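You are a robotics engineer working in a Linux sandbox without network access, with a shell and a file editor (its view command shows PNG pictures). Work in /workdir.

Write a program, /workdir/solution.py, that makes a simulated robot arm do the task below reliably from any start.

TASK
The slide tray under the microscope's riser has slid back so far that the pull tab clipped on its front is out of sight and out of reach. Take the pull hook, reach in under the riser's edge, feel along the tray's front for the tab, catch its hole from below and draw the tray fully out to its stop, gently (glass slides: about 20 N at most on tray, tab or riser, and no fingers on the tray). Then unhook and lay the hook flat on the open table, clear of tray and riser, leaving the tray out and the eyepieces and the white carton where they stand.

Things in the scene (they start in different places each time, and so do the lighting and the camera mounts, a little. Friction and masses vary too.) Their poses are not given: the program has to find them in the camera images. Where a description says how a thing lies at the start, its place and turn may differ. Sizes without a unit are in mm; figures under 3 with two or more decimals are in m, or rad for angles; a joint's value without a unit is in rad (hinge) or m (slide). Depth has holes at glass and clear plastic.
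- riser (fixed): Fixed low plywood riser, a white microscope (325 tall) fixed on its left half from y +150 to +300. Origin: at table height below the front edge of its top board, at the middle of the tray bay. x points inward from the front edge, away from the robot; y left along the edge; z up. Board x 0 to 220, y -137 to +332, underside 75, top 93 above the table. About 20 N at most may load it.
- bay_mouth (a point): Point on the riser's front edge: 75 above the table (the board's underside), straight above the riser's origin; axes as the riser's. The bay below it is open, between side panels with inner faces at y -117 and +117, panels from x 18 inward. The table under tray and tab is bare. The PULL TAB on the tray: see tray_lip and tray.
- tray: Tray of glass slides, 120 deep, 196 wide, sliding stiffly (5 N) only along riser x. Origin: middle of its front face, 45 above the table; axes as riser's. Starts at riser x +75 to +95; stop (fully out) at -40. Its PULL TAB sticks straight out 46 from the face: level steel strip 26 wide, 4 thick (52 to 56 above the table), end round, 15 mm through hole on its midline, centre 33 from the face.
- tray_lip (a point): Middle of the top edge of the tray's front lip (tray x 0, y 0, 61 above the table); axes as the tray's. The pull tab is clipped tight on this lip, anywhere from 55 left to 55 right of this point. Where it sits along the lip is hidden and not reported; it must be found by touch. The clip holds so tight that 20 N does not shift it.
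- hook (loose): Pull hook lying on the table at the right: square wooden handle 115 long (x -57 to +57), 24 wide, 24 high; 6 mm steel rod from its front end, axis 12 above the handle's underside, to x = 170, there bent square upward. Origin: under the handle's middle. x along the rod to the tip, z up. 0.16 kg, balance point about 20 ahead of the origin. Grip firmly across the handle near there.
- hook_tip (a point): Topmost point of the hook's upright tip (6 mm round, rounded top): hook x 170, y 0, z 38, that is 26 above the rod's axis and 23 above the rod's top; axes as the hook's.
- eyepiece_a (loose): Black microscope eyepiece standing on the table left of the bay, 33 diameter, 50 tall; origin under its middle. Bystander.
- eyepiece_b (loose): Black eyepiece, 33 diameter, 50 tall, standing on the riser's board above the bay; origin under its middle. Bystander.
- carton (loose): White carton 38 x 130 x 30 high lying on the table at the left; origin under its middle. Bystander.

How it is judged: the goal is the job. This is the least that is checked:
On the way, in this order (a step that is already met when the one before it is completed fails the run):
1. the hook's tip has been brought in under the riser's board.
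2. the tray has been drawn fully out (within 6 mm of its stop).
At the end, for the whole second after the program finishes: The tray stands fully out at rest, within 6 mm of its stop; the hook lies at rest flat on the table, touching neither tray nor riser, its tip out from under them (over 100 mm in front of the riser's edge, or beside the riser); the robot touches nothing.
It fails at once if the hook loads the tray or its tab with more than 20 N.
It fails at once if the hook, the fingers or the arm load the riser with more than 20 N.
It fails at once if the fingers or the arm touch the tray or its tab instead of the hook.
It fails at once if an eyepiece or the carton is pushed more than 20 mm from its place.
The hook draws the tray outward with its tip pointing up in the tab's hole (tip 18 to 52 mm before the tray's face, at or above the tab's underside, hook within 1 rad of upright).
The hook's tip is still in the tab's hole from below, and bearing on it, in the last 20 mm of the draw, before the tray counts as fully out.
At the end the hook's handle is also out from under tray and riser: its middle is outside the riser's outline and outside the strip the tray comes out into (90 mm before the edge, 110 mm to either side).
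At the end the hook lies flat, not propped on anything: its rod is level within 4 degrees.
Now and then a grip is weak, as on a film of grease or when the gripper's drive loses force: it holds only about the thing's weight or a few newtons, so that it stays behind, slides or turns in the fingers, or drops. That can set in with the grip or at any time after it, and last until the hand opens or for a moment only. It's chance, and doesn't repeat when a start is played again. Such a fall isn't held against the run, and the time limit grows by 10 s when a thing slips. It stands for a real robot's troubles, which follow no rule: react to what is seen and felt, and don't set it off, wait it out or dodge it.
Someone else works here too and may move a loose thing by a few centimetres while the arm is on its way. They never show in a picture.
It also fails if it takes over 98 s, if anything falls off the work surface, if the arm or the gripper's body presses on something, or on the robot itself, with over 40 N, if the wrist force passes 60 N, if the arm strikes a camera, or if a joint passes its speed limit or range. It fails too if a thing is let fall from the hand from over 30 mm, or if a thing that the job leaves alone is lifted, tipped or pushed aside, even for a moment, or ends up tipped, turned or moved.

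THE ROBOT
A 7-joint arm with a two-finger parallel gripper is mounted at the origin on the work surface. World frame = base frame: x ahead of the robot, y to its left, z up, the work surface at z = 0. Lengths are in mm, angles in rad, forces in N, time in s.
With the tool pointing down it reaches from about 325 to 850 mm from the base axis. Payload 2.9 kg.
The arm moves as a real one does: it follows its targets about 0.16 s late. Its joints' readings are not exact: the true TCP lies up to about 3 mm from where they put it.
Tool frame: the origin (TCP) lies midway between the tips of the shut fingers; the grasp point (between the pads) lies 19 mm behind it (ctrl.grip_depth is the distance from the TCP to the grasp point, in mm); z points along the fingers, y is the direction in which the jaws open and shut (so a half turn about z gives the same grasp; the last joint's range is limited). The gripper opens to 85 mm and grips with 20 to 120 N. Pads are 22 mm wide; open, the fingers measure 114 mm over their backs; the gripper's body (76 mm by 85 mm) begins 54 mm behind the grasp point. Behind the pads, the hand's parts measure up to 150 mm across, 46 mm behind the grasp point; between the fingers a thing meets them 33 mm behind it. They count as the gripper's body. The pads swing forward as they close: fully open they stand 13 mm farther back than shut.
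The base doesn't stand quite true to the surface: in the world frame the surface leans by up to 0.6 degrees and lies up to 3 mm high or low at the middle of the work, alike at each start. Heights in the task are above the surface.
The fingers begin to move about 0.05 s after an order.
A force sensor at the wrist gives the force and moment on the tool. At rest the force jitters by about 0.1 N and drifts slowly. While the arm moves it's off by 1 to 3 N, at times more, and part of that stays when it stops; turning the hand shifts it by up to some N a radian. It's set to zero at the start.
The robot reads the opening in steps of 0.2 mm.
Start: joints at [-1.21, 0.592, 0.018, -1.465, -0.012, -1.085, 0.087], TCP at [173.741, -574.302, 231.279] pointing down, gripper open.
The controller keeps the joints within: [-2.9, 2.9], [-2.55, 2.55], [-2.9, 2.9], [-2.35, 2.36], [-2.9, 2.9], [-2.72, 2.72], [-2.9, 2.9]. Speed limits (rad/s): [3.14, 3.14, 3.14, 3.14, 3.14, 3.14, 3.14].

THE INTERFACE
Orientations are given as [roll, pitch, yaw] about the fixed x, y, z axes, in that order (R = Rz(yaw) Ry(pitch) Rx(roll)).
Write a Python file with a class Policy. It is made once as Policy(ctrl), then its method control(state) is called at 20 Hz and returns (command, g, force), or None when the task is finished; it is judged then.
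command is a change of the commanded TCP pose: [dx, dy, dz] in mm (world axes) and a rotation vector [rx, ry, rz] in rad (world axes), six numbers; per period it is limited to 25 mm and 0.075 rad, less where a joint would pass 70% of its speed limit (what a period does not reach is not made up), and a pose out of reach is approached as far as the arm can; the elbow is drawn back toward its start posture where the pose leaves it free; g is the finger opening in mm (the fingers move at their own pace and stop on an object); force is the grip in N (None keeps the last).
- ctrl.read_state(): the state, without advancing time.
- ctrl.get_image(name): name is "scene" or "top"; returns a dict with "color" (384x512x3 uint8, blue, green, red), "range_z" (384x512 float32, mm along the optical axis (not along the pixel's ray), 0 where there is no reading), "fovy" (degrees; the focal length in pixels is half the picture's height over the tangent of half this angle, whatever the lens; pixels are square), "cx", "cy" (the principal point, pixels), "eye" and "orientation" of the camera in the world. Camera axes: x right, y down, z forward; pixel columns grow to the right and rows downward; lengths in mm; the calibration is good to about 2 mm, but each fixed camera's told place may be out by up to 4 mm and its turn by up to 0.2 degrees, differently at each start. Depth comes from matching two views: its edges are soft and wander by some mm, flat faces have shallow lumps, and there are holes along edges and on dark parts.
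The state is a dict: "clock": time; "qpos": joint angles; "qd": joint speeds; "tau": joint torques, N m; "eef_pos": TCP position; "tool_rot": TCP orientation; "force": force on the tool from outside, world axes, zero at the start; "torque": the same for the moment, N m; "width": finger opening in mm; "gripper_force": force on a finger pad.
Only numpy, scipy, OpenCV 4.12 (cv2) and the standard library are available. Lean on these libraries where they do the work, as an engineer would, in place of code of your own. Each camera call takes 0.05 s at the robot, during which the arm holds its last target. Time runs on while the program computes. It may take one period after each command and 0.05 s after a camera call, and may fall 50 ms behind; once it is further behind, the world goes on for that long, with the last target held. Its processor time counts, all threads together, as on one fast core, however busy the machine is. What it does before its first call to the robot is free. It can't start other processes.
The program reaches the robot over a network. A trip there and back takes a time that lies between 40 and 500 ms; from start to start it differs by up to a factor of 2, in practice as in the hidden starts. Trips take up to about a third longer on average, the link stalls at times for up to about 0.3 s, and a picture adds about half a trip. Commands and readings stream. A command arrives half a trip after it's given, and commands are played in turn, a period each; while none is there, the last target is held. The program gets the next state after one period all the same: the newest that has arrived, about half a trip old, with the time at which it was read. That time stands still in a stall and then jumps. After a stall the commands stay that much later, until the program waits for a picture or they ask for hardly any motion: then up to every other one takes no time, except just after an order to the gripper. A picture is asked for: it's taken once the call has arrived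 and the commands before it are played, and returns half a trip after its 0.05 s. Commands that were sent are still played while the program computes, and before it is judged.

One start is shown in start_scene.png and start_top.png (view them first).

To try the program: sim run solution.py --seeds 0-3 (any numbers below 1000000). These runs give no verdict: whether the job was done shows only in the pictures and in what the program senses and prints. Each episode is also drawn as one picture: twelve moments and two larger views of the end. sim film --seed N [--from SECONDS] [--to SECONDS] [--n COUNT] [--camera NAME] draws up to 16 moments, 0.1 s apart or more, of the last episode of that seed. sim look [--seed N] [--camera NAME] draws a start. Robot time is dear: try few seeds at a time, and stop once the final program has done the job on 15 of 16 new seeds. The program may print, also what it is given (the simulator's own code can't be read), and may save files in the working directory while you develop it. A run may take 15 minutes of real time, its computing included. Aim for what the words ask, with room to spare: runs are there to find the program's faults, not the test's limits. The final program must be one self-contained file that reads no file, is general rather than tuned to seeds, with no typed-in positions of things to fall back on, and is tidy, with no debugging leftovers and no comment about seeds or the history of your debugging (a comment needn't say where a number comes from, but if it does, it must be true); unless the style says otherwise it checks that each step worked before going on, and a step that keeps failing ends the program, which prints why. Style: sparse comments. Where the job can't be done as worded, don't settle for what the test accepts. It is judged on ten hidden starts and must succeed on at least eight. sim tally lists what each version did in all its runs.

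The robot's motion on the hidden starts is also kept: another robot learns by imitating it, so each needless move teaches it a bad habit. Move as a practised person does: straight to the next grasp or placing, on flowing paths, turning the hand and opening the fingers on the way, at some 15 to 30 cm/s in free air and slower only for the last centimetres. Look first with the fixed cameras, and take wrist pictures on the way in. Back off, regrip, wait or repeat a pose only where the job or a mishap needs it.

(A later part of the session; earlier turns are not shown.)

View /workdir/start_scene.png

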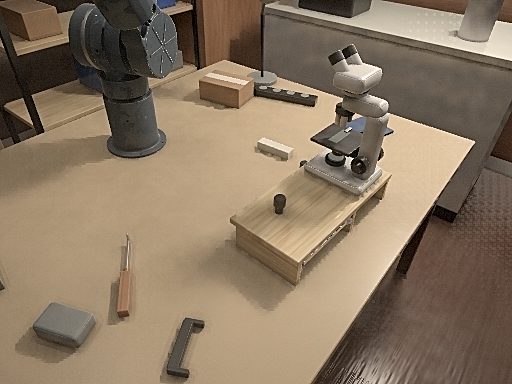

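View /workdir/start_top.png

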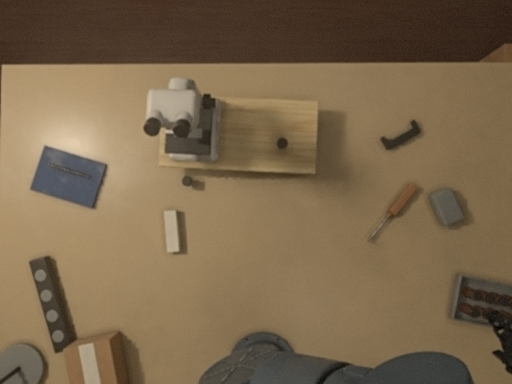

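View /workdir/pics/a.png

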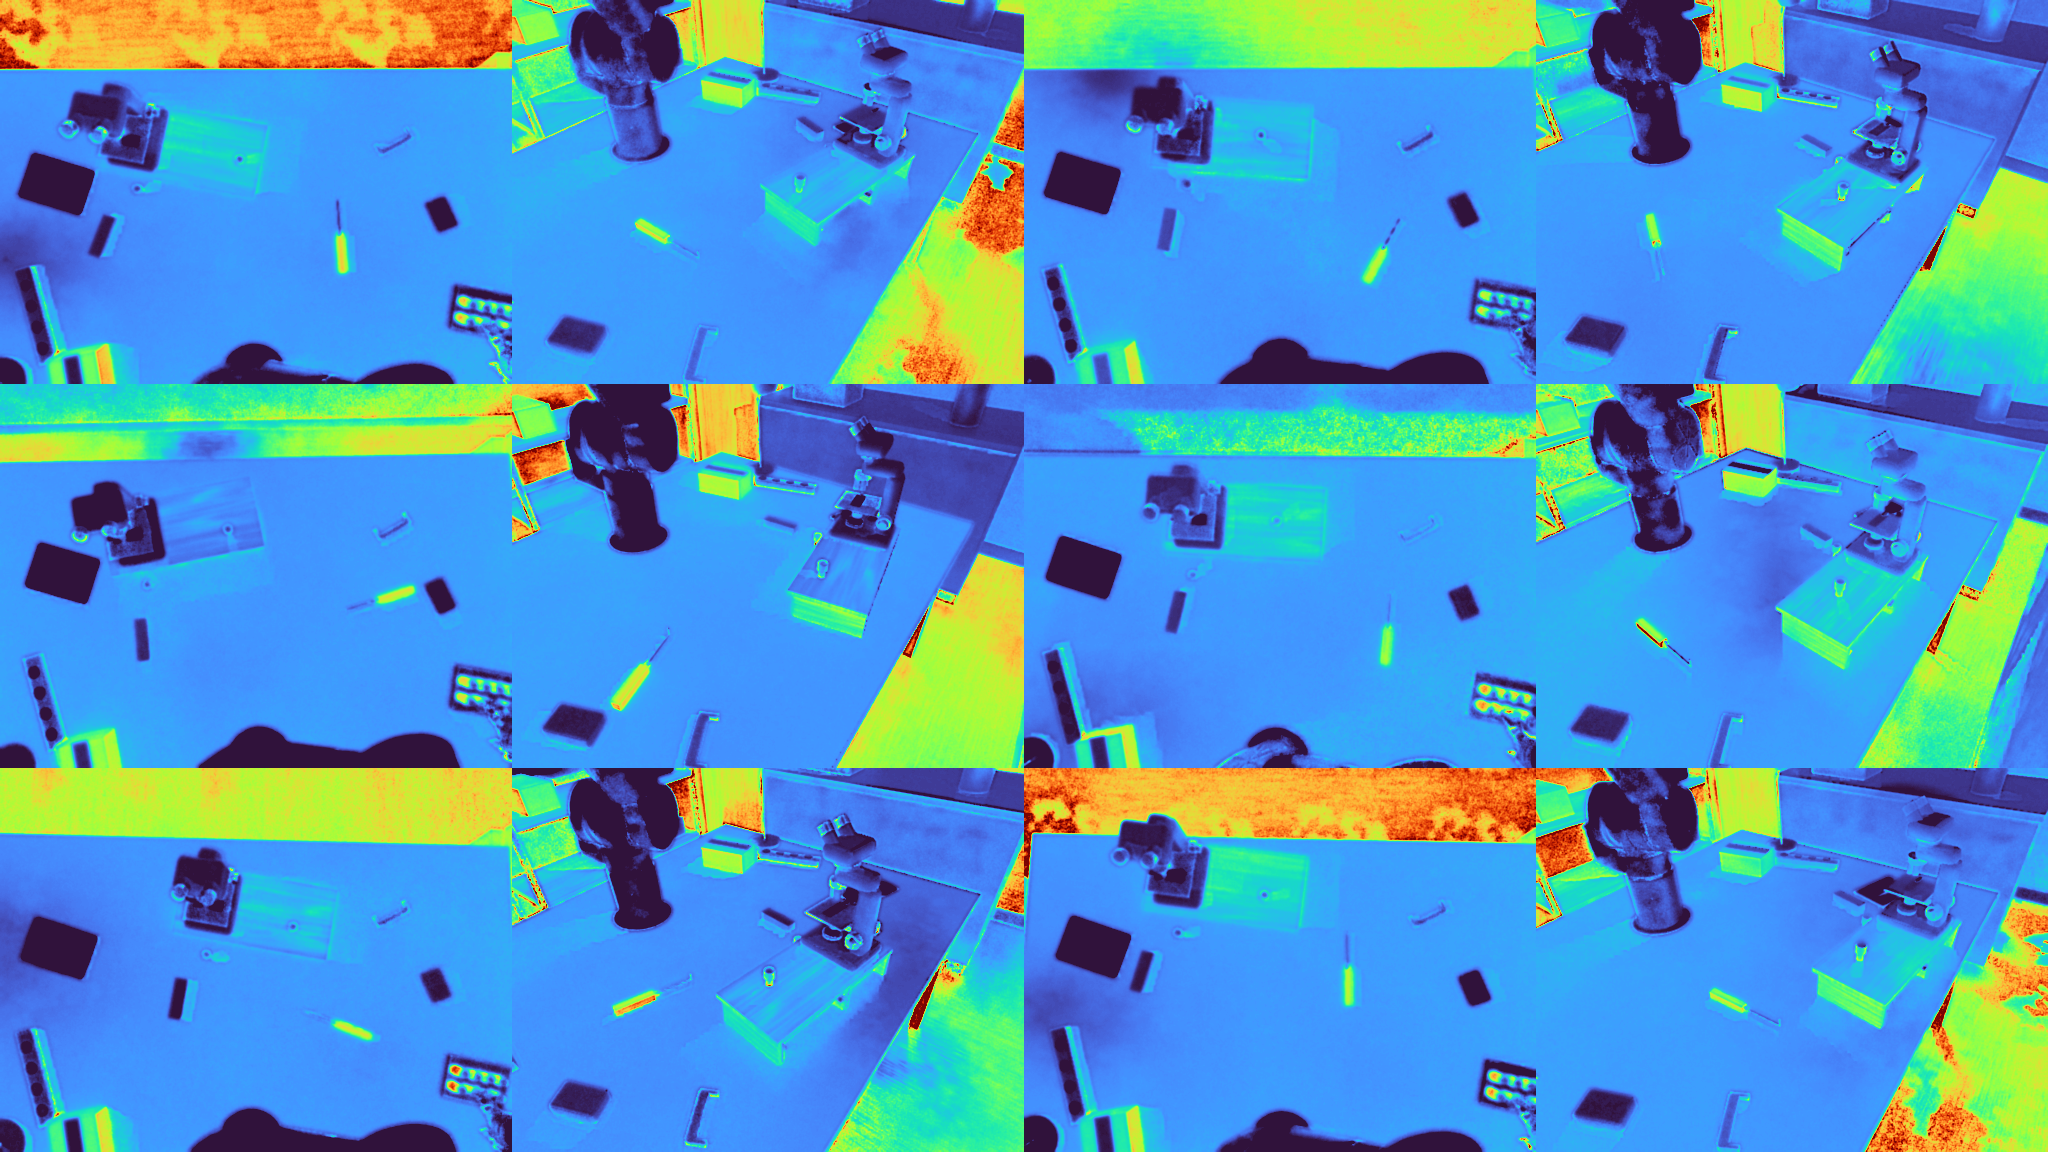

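```bash
cd /workdir; cat > p1.py <<'E'
"""Draw the slide tray out from under the riser with the pull hook."""
import cv2
import numpy as np
from scipy import ndimage
from scipy.interpolate import BPoly
from scipy.optimize import least_squares
from scipy.spatial import cKDTree
from scipy.spatial.transform import Rotation

cv2.setNumThreads(1)

DT = 0.05
BOARD_TOP, BOARD_DEPTH, BOARD_RIGHT, BOARD_LEFT = 93.0, 220.0, -137.0, 332.0
HANDLE = np.array([(x, y, z) for x in (-57.5, 57.5) for y in (-12, 12) for z in (0, 24)])
ROD = np.array([(x, 0, 12) for x in np.arange(76.0, 168.0, 3.0)])


class Trouble(Exception):
    """A step did not work."""


def wrap(angle):
    return (angle + np.pi) % (2 * np.pi) - np.pi


def turn(angle):
    c, s = np.cos(angle), np.sin(angle)
    return np.array([[c, -s, 0], [s, c, 0], [0, 0, 1]])


def sample(image, uv):
    return ndimage.map_coordinates(image, [uv[..., 1], uv[..., 0]], order=1, mode="nearest")


class View:
    """One picture, with heights taken above the table as it shows in that picture."""

    def __init__(self, image, earlier=None):
        depth = image["range_z"]
        self.eye = np.asarray(image["eye"], float)
        self.rot = Rotation.from_euler("xyz", image["orientation"]).as_matrix()
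        self.focal = depth.shape[0] / 2 / np.tan(np.radians(image["fovy"]) / 2)
        self.centre = np.array([image["cx"], image["cy"]])
        self.valid = depth > 0
        if earlier is None:
            v, u = np.indices(depth.shape)
            rays = np.dstack([(u - image["cx"]) / self.focal, (v - image["cy"]) / self.focal, np.ones(u.shape)])
            self.rays = (rays @ self.rot.T).astype(np.float32)
        else:
            self.rays = earlier.rays
        self.points = self.rays * depth[..., None] + self.eye.astype(np.float32)
        self.plane = self.fit_table() if earlier is None else earlier.plane
        a, b, c = self.plane.astype(np.float32)
        self.height = self.points[..., 2] - a * self.points[..., 0] - b * self.points[..., 1] - c
        self.color = image["color"].astype(np.float32)
        blue, green, red = cv2.split(np.log(cv2.GaussianBlur(self.color, (0, 0), 0.6) + 6))
        self.red = red - 1.3 * green + 0.3 * blue
        self.red -= np.median(self.red[::4, ::4][(self.valid & (np.abs(self.height) < 6))[::4, ::4]])

    def fit_table(self):
        p = self.points[::3, ::3][self.valid[::3, ::3]].astype(float)
        p = p[(np.abs(p[:, 2]) < 35) & (np.hypot(p[:, 0], p[:, 1]) < 900) & (p[:, 0] > 150)]
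        design = np.c_[p[:, :2], np.ones(len(p))]
        keep = np.ones(len(p), bool)
        for _ in range(5):
            plane = np.linalg.lstsq(design[keep], p[keep, 2], rcond=None)[0]
            error = p[:, 2] - design @ plane
            keep = np.abs(error) < 2.5 * error[keep].std()
        return plane

    def project(self, points):
        p = (points - self.eye) @ self.rot
        return p[..., :2] / p[..., 2:] * self.focal + self.centre

    def on_plane(self, mask, plane, height):
        """Where the masked pixels' rays meet a level above the table."""
        normal = np.array([-plane[0], -plane[1], 1.0])
        rays = self.rays[mask]
        return self.eye + rays * ((plane[2] + height - self.eye @ normal) / (rays @ normal))[:, None]


def table_plane(views):
    """Lean from the pictures; their depth offset is larger than the table's, so the height is the nominal one."""
    lean = np.mean([v.plane[:2] for v in views], axis=0)
    seen = views[0].points[views[0].valid & (np.abs(views[0].height) < 6)]
    return np.r_[lean, -lean @ np.median(seen[:, :2], axis=0)]


def to_world(pose, local, plane):
    """Points of a thing standing on the table at pose (x, y, yaw)."""
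    p = local @ turn(pose[2]).T + [pose[0], pose[1], 0]
    p[..., 2] += p[..., :2] @ plane[:2] + plane[2]
    return p


def find_riser(top, scene, plane):
    level = (top.valid & (np.abs(top.height - BOARD_TOP) < 12)).astype(np.uint8)
    level = cv2.morphologyEx(level, cv2.MORPH_CLOSE, np.ones((3, 3)))
    level = cv2.morphologyEx(level, cv2.MORPH_OPEN, np.ones((3, 3)))
    count, labels, stats, _ = cv2.connectedComponentsWithStats(level)
    if count < 2 or stats[1:, cv2.CC_STAT_AREA].max() < 3000:
        raise Trouble("the riser's board is not in the picture")
    xy = top.on_plane(labels == 1 + np.argmax(stats[1:, cv2.CC_STAT_AREA]), plane, BOARD_TOP)
    yaw = np.radians((cv2.minAreaRect(xy[:, :2].astype(np.float32))[2] + 45) % 90 - 45)
    local = xy @ turn(yaw)
    origin = [np.percentile(local[:, 0], [1, 99]).mean() - BOARD_DEPTH / 2,
              np.percentile(local[:, 1], 0.3) - 3 - BOARD_RIGHT, 0]
    rough = np.r_[(turn(yaw) @ origin)[:2], yaw]
    from_top = fit_board(top, rough, plane)
    from_scene = fit_board(scene, from_top, plane)
    print("DBG", rough, from_top - rough, from_scene - from_top)
    if np.hypot(*(from_scene - from_top)[:2]) > 16 or abs(from_scene[2] - from_top[2]) > 0.02:
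        return from_top
    return 0.65 * from_top + 0.35 * from_scene


def fit_board(view, pose, plane):
    """Move the board's front, back and right edges onto the colour edges near them."""
    along_y, along_x = np.arange(-130.0, 130.0, 4.0), np.arange(8.0, 214.0, 4.0)
    edges = [(np.c_[0 * along_y, along_y], (1, 0)), (np.c_[0 * along_y + BOARD_DEPTH, along_y], (1, 0)),
             (np.c_[along_x, 0 * along_x + BOARD_RIGHT], (0, 1))]
    shifts = np.arange(-12.0, 12.1, 0.5)
    logs = cv2.split(np.log(cv2.GaussianBlur(view.color, (0, 0), 0.6) + 6))
    channels = [logs[1], 3 * (logs[2] - logs[0])]
    best = (-1.0, pose)
    for yaw in pose[2] + np.arange(-0.03, 0.031, 0.003):
        pivot = to_world(pose, np.array([BOARD_DEPTH / 2, 0, 0]), plane)
        trial = np.r_[(pivot - turn(yaw) @ [BOARD_DEPTH / 2, 0, 0])[:2], yaw]
        strength = []
        for points, normal in edges:
            grid = points[:, None] + shifts[:, None] * normal
            uv = view.project(to_world(trial, np.dstack([grid, np.full(grid.shape[:2], BOARD_TOP)]), plane))
            slope = [ndimage.uniform_filter1d(np.gradient(sample(c, uv), axis=1), 7, axis=0) for c in channels]
            strength.append(np.sqrt(np.hypot(*slope)).mean(axis=0))
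        in_x, in_y = strength[0] + strength[1], strength[2]
        if in_x.max() + in_y.max() > best[0]:
            step = turn(yaw) @ [shifts[in_x.argmax()], shifts[in_y.argmax()], 0]
            best = (in_x.max() + in_y.max(), trial + step)
    return best[1]


def inside_outline(view, corners, pixels):
    """Soft mask of a convex body's outline at the given pixels."""
    uv = view.project(corners)
    hull = uv[cv2.convexHull(uv.astype(np.float32), returnPoints=False)[:, 0]]
    side = np.roll(hull, -1, axis=0) - hull
    normal = np.c_[side[:, 1], -side[:, 0]] / np.linalg.norm(side, axis=1)[:, None]
    distance = (pixels @ normal.T - (hull * normal).sum(axis=1)).max(axis=1)
    return 0.5 - 0.5 * np.tanh(distance / 1.3)


def fit_handle(view, corners_of, start, scale, hidden):
    """Fit the handle's outline to the red pixels; returns the parameters, the overlap and the share in view."""
    uv = view.project(corners_of(start))
    size = np.array(view.red.shape[::-1])
    lo, hi = np.clip(uv.min(axis=0) - 14, 0, size - 2).astype(int), np.clip(uv.max(axis=0) + 15, 2, size).astype(int)
    window = np.s_[lo[1]:hi[1], lo[0]:hi[0]]
    red = view.red[window]
    if (red > 0.1).sum() < 20:
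        return start, 0.0, 0.0
    target = np.clip((red / np.median(red[red > 0.1]) - 0.15) / 0.7, 0, 1).ravel()
    seen = ~cv2.dilate(hidden[window].astype(np.uint8), np.ones((3, 3))).astype(bool).ravel()
    pixels = np.mgrid[window][::-1].reshape(2, -1).T.astype(float)

    def residual(q):
        model = inside_outline(view, corners_of(start + q * scale), pixels[seen])
        return np.r_[model - target[seen], 0.02 * q]

    found = start + least_squares(residual, np.zeros(len(start)), x_scale=5.0, max_nfev=25, ftol=1e-4).x * scale
    model = inside_outline(view, corners_of(found), pixels)
    overlap = np.minimum(model, target)[seen].sum() / max(np.maximum(model, target)[seen].sum(), 1)
    return found, overlap, model[seen].sum() / max(model.sum(), 1)


def rod_contrast(view, rod, across):
    """How strongly a thin line shows along the given points."""
    grey = np.log(view.color[..., 1] + 6)
    profile = sample(grey, view.project(rod[:, None] + np.arange(-12.0, 12.1, 1.5)[:, None] * across))
    return np.median(np.abs(np.diff(profile, 2, axis=1)).sum(axis=1))


def find_hook(view, plane):
    """Pose of the handle lying on the table (its yaw up to a half turn), or None."""
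    blocked = view.valid & (view.height > 45)
    blocked = cv2.morphologyEx(blocked.astype(np.uint8), cv2.MORPH_OPEN, np.ones((2, 2))).astype(bool)
    count, labels, stats, _ = cv2.connectedComponentsWithStats(((view.red > 0.1) & ~blocked).astype(np.uint8))
    best = (0.55, None)
    for k in np.flatnonzero((stats[:, cv2.CC_STAT_AREA] > 60) & (stats[:, cv2.CC_STAT_AREA] < 2500)):
        blob = labels == k
        heights = view.height[blob & view.valid]
        if len(heights) < 30 or not 5 < np.median(heights) < 32:
            continue
        xy = view.on_plane(blob, plane, 12)[:, :2]
        spread, axes = np.linalg.eigh(np.cov(xy.T))
        if not (18 < spread[1] ** 0.5 < 50 and spread[0] ** 0.5 < 18 and np.hypot(*xy.mean(axis=0)) < 900):
            continue
        start = np.r_[xy.mean(axis=0), np.arctan2(axes[1, 1], axes[0, 1])]
        pose, overlap, shown = fit_handle(view, lambda q: to_world(q, HANDLE, plane), start,
                                          np.array([1, 1, 0.01]), blocked)
        print("DBG hook", pose, overlap, shown)
        if overlap > best[0] and shown > 0.5:
            best = (overlap, pose)
    return best[1]


def point_to_tip(pose, views, plane):
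    """Turn the handle's pose so that x runs along the rod."""
    options = [pose, pose + [0, 0, np.pi]]
    score = [sum(rod_contrast(v, to_world(p, ROD, plane), turn(p[2])[:, 1]) for v in views) for p in options]
    print("DBG rod", score)
    pose = options[int(np.argmax(score))]
    return np.r_[pose[:2], wrap(pose[2])]
E
cat > t1.py <<'E'
from p1 import *
import pickle,time
np.set_printoptions(precision=3,suppress=True)
o=[]
for i in range(8):
    d=pickle.load(open(f'data/s{i}.pkl','rb'));t=time.process_time()
    T,S=View(d['top']),View(d['scene']);pl=table_plane([T,S]);t1=time.process_time()
    r=find_riser(T,S,pl);t2=time.process_time()
    h=[point_to_tip(find_hook(v,pl),[T,S],pl) for v in (T,S)]
    print(i,pl*[1000,1000,1],r,h[0],h[1]-h[0],t1-t,t2-t1,time.process_time()-t2)
    im=cv2.resize(d['top']['color'],None,fx=3,fy=3,interpolation=2)
    for P in (to_world(r,np.array([[0,-137,93],[220,-137,93],[220,332,93],[0,332,93.]]),pl),to_world(h[0],np.array([[170,0,12],[57,12,24],[-57,12,24],[-57,-12,24],[57,-12,24.]]),pl)):
        cv2.polylines(im,[((T.project(P)*3+1)*16).astype(np.int32)],True,(0,255,0),1,cv2.LINE_AA,4)
    o.append(im[200:900,250:1300])
    g=T.valid&(np.hypot(T.points[...,0]-560,T.points[...,1]+590)<30);print(np.percentile(T.height[g],80))
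cv2.imwrite('pics/a.png',np.vstack([np.hstack(o[k:k+2]) for k in (0,2,4)]))
E
OMP_NUM_THREADS=1 python3 t1.py
```

View /workdir/pics/a.png

```text
DBG [576.865 135.825  -0.199] [ 0.052 -2.371  0.012] [-7.103  7.735 -0.015]
DBG hook [ 380.369 -270.642   -3.093] 0.8406427138933494 1.0
DBG hook [ 53.859 450.307  -2.913] 0.7090802818940705 0.60683160586811
DBG rod [np.float32(0.16326094), np.float32(1.8407688)]
DBG hook [ 365.937 -265.917   -3.107] 0.8819726794018269 1.0
DBG rod [np.float32(0.15649891), np.float32(1.8874631)]
0 [-8.666  6.939  4.506] [574.43  136.161  -0.193] [ 380.369 -270.642    0.049] [-14.431   4.725  -0.015] 0.15772265900000004 0.2138310109999999 0.107475341
37.702126
DBG [629.379 117.332   0.175] [ 3.584 -2.883  0.009] [ 4.516 -8.169 -0.006]
DBG hook [ 505.858 -439.082    1.873] 0.8135037904761009 1.0
DBG hook [ 49.858 459.089  -2.916] 0.7056195905683402 0.45194698982599335
DBG rod [np.float32(1.892179), np.float32(0.5920801)]
DBG hook [ 509.478 -444.086    1.853] 0.9303410599981871 1.0
DBG rod [np.float32(1.9165206), np.float32(0.5956526)]
1 [-6.68   8.215  3.571] [634.543 111.59    0.182] [ 505.858 -439.082    1.873] [ 3.619 -5.004 -0.021] 0.1466227659999999 0.1948184740000003 0.0788424799999996
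34.792515
DBG [595.035 -76.82   -0.16 ] [ 0.885 -3.865 -0.003] [-6.355  4.44  -0.003]
DBG hook [ 358.074 -318.551    1.216] 0.8026848176374718 1.0
DBG hook [ 39.884 446.392  -2.947] 0.6020556932177714 0.4429096521991246
DBG rod [np.float32(0.986671), np.float32(0.16021633)]
DBG hook [ 350.096 -313.113    1.216] 0.8931424757540719 1.0
DBG rod [np.float32(1.1082096), np.float32(0.17284584)]
2 [-5.514  7.182  2.496] [593.695 -79.131  -0.164] [ 358.074 -318.551    1.216] [-7.978  5.438  0.   ] 0.11437451300000001 0.2218555440000003 0.11737457499999993
35.216713
DBG [617.576   7.178   0.03 ] [ 3.074 -2.231  0.003] [-2.594  2.579  0.003]
DBG hook [ 496.246 -404.618    1.199] 0.8558443717808959 1.0
DBG rod [np.float32(1.3422785), np.float32(0.18645954)]
DBG hook [ 494.701 -399.604    1.193] 0.8854854364779868 1.0
DBG rod [np.float32(1.285851), np.float32(0.17985582)]
3 [-7.148  3.888  3.31 ] [619.742   5.85    0.034] [ 496.246 -404.618    1.199] [-1.545  5.014 -0.005] 0.09496175600000001 0.20717845699999993 0.09368722600000012
36.554916
DBG [616.394  46.291  -0.184] [ 2.466 -3.29   0.012] [-2.027  5.771 -0.003]
DBG hook [ 429.126 -174.769    0.858] 0.7409979712578826 1.0
DBG hook [ 42.991 450.285  -2.942] 0.7035182503026716 0.4194751622370099
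DBG rod [np.float32(0.102852345), np.float32(1.2640505)]
DBG hook [ 23.87  458.786   3.437] 0.5572523774795036 0.8569541610802054
DBG hook [ 424.2   -168.747    0.854] 0.8898245568318337 1.0
DBG rod [np.float32(0.09948826), np.float32(1.2363353)]
4 [-8.449  5.142  4.006] [618.15   45.021  -0.173] [ 429.126 -174.769   -2.284] [-4.927  6.022 -0.003] 0.05558497100000004 0.18005166799999994 0.1556585290000001
34.94463
DBG [607.288  53.365  -0.089] [ 1.251 -3.1    0.009] [-0.43   0.869 -0.003]
DBG hook [ 326.313 -296.656    2.61 ] 0.8700616536325874 1.0
DBG hook [ 44.048 451.854  -2.898] 0.7127848361260142 0.47197996051569974
DBG rod [np.float32(0.16954422), np.float32(2.5174093)]
DBG hook [ 325.122 -297.102    2.613] 0.845698296612888 1.0
DBG rod [np.float32(0.17109013), np.float32(2.7112875)]
5 [-8.588  4.98   4.167] [608.389  50.569  -0.081] [ 326.313 -296.656   -0.532] [-1.191 -0.445  0.003] 0.08495416199999983 0.1728341659999999 0.09478401400000003
26.397972
DBG [620.304  10.98   -0.06 ] [ 0.83  -3.364  0.012] [ 2.667  3.197 -0.003]
DBG hook [ 360.512 -344.473    3.046] 0.8561969184075521 1.0
DBG rod [np.float32(0.2432456), np.float32(3.0724158)]
DBG hook [ 360.343 -340.606    3.049] 0.8596191788226799 1.0
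DBG rod [np.float32(0.24726391), np.float32(3.3344274)]
6 [-5.991  3.114  2.892] [622.068   8.735  -0.05 ] [ 360.512 -344.473   -0.095] [-0.169  3.867  0.003] 0.07247641800000038 0.17147577400000014 0.07929925100000013
32.31884
DBG [666.863 106.192  -0.104] [ 2.697 -2.975 -0.003] [ 1.682  5.835 -0.009]
DBG hook [ 491.508 -196.951   -3.115] 0.8592662989537186 1.0
DBG rod [np.float32(0.11959505), np.float32(2.2197666)]
DBG hook [ 487.001 -189.361    3.153] 0.856101051354748 1.0
DBG rod [np.float32(0.1266532), np.float32(2.4002461)]
7 [-6.988  5.071  3.397] [670.149 105.259  -0.11 ] [ 491.508 -196.951    0.026] [-4.506  7.591 -0.015] 0.10204709899999997 0.16250170100000005 0.07271196700000004
32.640392
```

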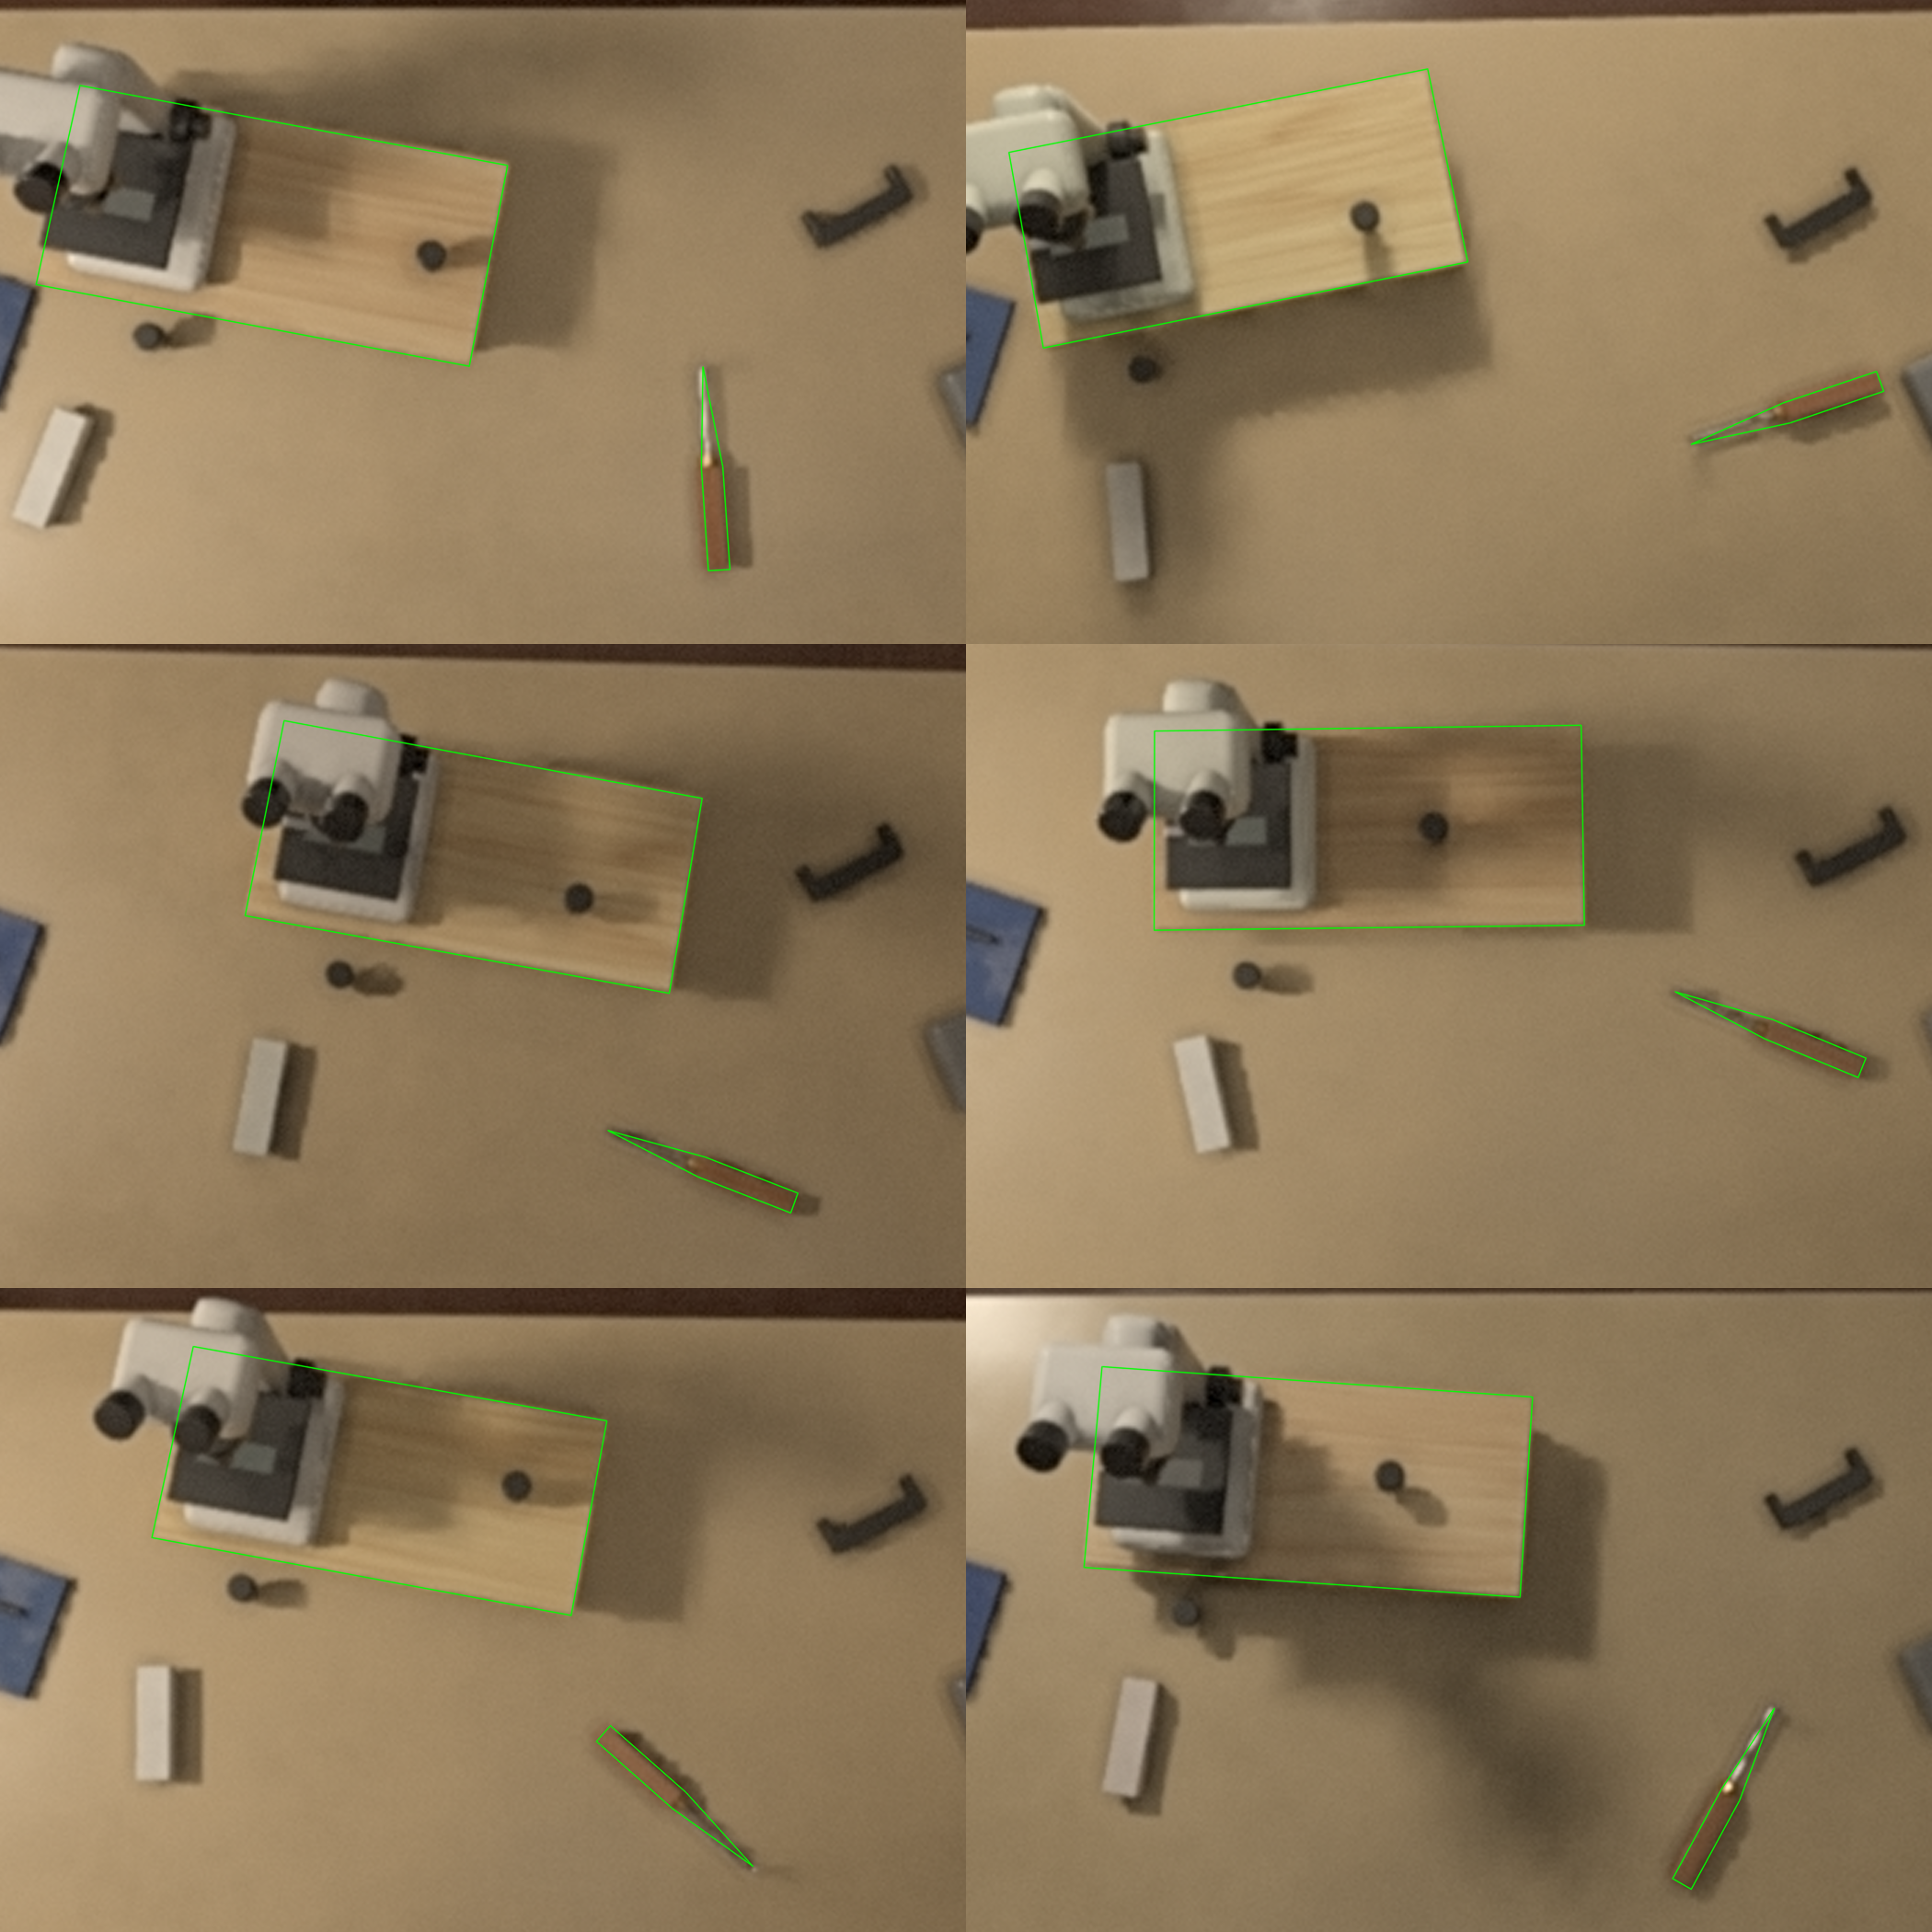

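```bash
cd /workdir; sed -i '/DBG/d' p1.py; cp p1.py e1.py; cat >> e1.py <<'E'

import pickle
class Policy:
    def __init__(s,ctrl):
        s.ctrl=ctrl; s.gen=s.run(); s.g=85; s.f=100; s.log=[]; s.tag=''; s.ims=[]
    def control(s,st):
        s.s=st
        try: c=next(s.gen)
        except StopIteration:
            pickle.dump((s.log,s.ims),open('data/e1.pkl','wb')); return None
        s.log.append((s.tag,st,s.cmd.copy()))
        return c,s.g,s.f
    def world(s,p):
        pl=s.plane
        return np.r_[p[:2],p[2]+p[:2]@pl[:2]+pl[2]], Rotation.from_rotvec([pl[1],-pl[0],0])*Rotation.from_euler('xyz',[np.pi,0,p[3]])
    def now(s):
        p=s.s['eef_pos'];return np.r_[p[:2],p[2]-p[:2]@s.plane[:2]-s.plane[2],s.s['tool_rot'][2]]
    def step(s,p):
        P,R=s.world(p);d=np.r_[P-s.P,(R*s.R.inv()).as_rotvec()];s.P,s.R,s.cmd=P,R,np.array(p);return d
    def go(s,p,v=200):
        a=s.cmd.copy();p=np.array(p,float);L=np.linalg.norm((p-a)*[1,1,1,200]);n=int(max(L/v*1.5,0.3)/DT)+1
        for k in range(1,n+1):
            t=k/n;yield s.step(a+(p-a)*t*t*(3-2*t))
    def wait(s,t):
        for k in range(int(t/DT)): yield s.step(s.cmd)
    def touch(s,d,L,v,th):
        f0=s.s['force'].copy();d=np.r_[d,0]
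        for k in range(int(L/v/DT)):
            yield s.step(s.cmd+d*v*DT)
            if -(s.s['force']-f0)@d[:3]>th: print(s.tag,'contact',s.now(),s.cmd);return
        print(s.tag,'none')
    def pic(s):
        s.ims.append((s.tag,s.s,s.ctrl.get_image('scene'),s.ctrl.get_image('top')))
    def run(s):
        T,S=View(s.ctrl.get_image('top')),View(s.ctrl.get_image('scene'));pl=table_plane([T,S]);s.plane=pl
        r=find_riser(T,S,pl);h=point_to_tip(find_hook(T,pl),[T,S],pl);print(pl,r,h)
        s.P=s.s['eef_pos'].copy();s.R=Rotation.from_euler('xyz',s.s['tool_rot']);s.cmd=s.now()
        s.g=0;s.tag='a'
        yield from s.go([450,-420,100,-3.3]);yield from s.wait(.6)
        s.tag='limit'
        yield from s.go([450,-420,100,-4.05],120);yield from s.wait(1.5);print(s.s['qpos'],s.now(),s.cmd,s.s['tool_rot'])
        yield from s.go([450,-420,100,-3.0],120);yield from s.wait(1);print(s.s['qpos'],s.now(),s.cmd,s.s['tool_rot'])
        s.cmd=s.now();s.cmd[3]=(s.cmd[3]+5)%(2*np.pi)-5;s.P=s.s['eef_pos'].copy();s.R=Rotation.from_euler('xyz',s.s['tool_rot'])
        for xy in([450,-420],[430,50]):
            s.tag='mv';yield from s.go(np.r_[s.cmd[:2],80,s.cmd[3]]);yield from s.go([*xy,80,0]);yield from s.go([*xy,12,0]);yield from s.wait(.6)
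            s.tag='table';yield from s.touch([0,0,-1],22,4,3);yield from s.wait(.6);print(s.s['force'],s.now(),s.cmd)
        s.tag='mv';yield from s.go(np.r_[s.cmd[:2],90,0]);s.g=60
        s.pic();h=point_to_tip(find_hook(View(s.ims[-1][3]),pl),[T,S],pl);print(h)
        g=h[:2]+turn(h[2])[:2,0]*20
        yield from s.go([*g,90,h[2]]);yield from s.wait(.3);s.tag='hover';s.pic()
        yield from s.go([*g,9,h[2]],120);yield from s.wait(.3);s.tag='close';s.g=0;yield from s.wait(1.2);s.pic()
        def at(x,y,z): return np.r_[r[:2]+turn(r[2])[:2,:2]@[x-150,y],9+z-38-2,r[2]]
        s.tag='lift';yield from s.go([*g,60,h[2]]);yield from s.go(at(-25,-85,64));yield from s.wait(.5);s.tag='pre';s.pic()
        s.tag='in';yield from s.go(at(58,-85,64),60);yield from s.wait(.5)
        ex,ey=turn(r[2]).T[:2]
        s.tag='face';yield from s.touch(ex,50,10,3);yield from s.wait(.6);face=s.cmd.copy()
        s.tag='back';yield from s.go(s.cmd-np.r_[ex*17,0],50);yield from s.wait(.5)
        s.tag='sweep';yield from s.touch(ey,140,10,2.5);yield from s.wait(.6)
        s.tag='back';yield from s.go(s.cmd-np.r_[ey*8,0],20);yield from s.wait(.6)
E
sim run e1.py --seeds 0; ls pics
```

```text
seed 0: ran (64.83 s, 0.13 s of it while the program computed)
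  peaks (forces smoothed over 0.04 s; joint_speed as a share of its limit): {'wrist_N': 51.91, 'joint_speed': 0.28}
  printed:
    [-0.00866613  0.00693946  4.50552363] [ 5.74430030e+02  1.36160830e+02 -1.92507979e-01] [ 3.80368862e+02 -2.70641929e+02  4.88804547e-02]
    [-0.36887196  1.11314739 -0.71812283 -1.23172553  0.7398525  -1.06933425
      2.89184916] [ 448.83345664 -420.4111895   100.34630745    2.23225251] [ 450.   -420.    100.     -4.05] [-3.14082042 -0.01131713  2.23225251]
    [-0.57710026  0.85484906 -0.17649444 -1.42665361  0.17230532 -0.88809122
      2.19579581] [ 448.78353965 -420.43966284  100.38748255   -3.00046807] [ 450. -420.  100.   -3.] [ 3.1317135  -0.00817782 -3.00046807]
    table contact [ 4.49734063e+02 -4.19742741e+02  1.49670584e+00 -1.63246577e-04] [ 4.50000000e+02 -4.20000000e+02  9.15933995e-15  0.00000000e+00]
    [-4.62897376  7.01409385 20.8272555 ] [ 4.49840639e+02 -4.19890568e+02  1.44329278e+00 -3.20222847e-04] [ 4.50000000e+02 -4.20000000e+02  9.15933995e-15  0.00000000e+00]
    table contact [ 4.29795588e+02  4.95053200e+01  1.24182618e+00 -9.60808323e-04] [430.   50.   -1.2   0. ]
    [-8.80268765  3.23935527 50.01153669] [ 4.29840602e+02  4.95023955e+01  1.08340190e+00 -1.00405563e-03] [430.   50.   -1.2   0. ]
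    [ 3.81159549e+02 -2.70267059e+02  5.27061445e-02]
    face contact [ 4.90386206e+02  6.58604914e+01  3.28304789e+01 -1.92539586e-01] [ 4.95349973e+02  6.49755468e+01  3.30000000e+01 -1.92507979e-01]
    sweep contact [ 4.99610128e+02  1.75851597e+02  3.29457798e+01 -1.95904863e-01] [ 5.00570277e+02  1.80612904e+02  3.30000000e+01 -1.92507979e-01]
seed 0 drawn, picture: /workdir/pics/film_9_0.png
1 run
a.png
b.png
d.png
film_9_0.png
scene.png
top.png
```

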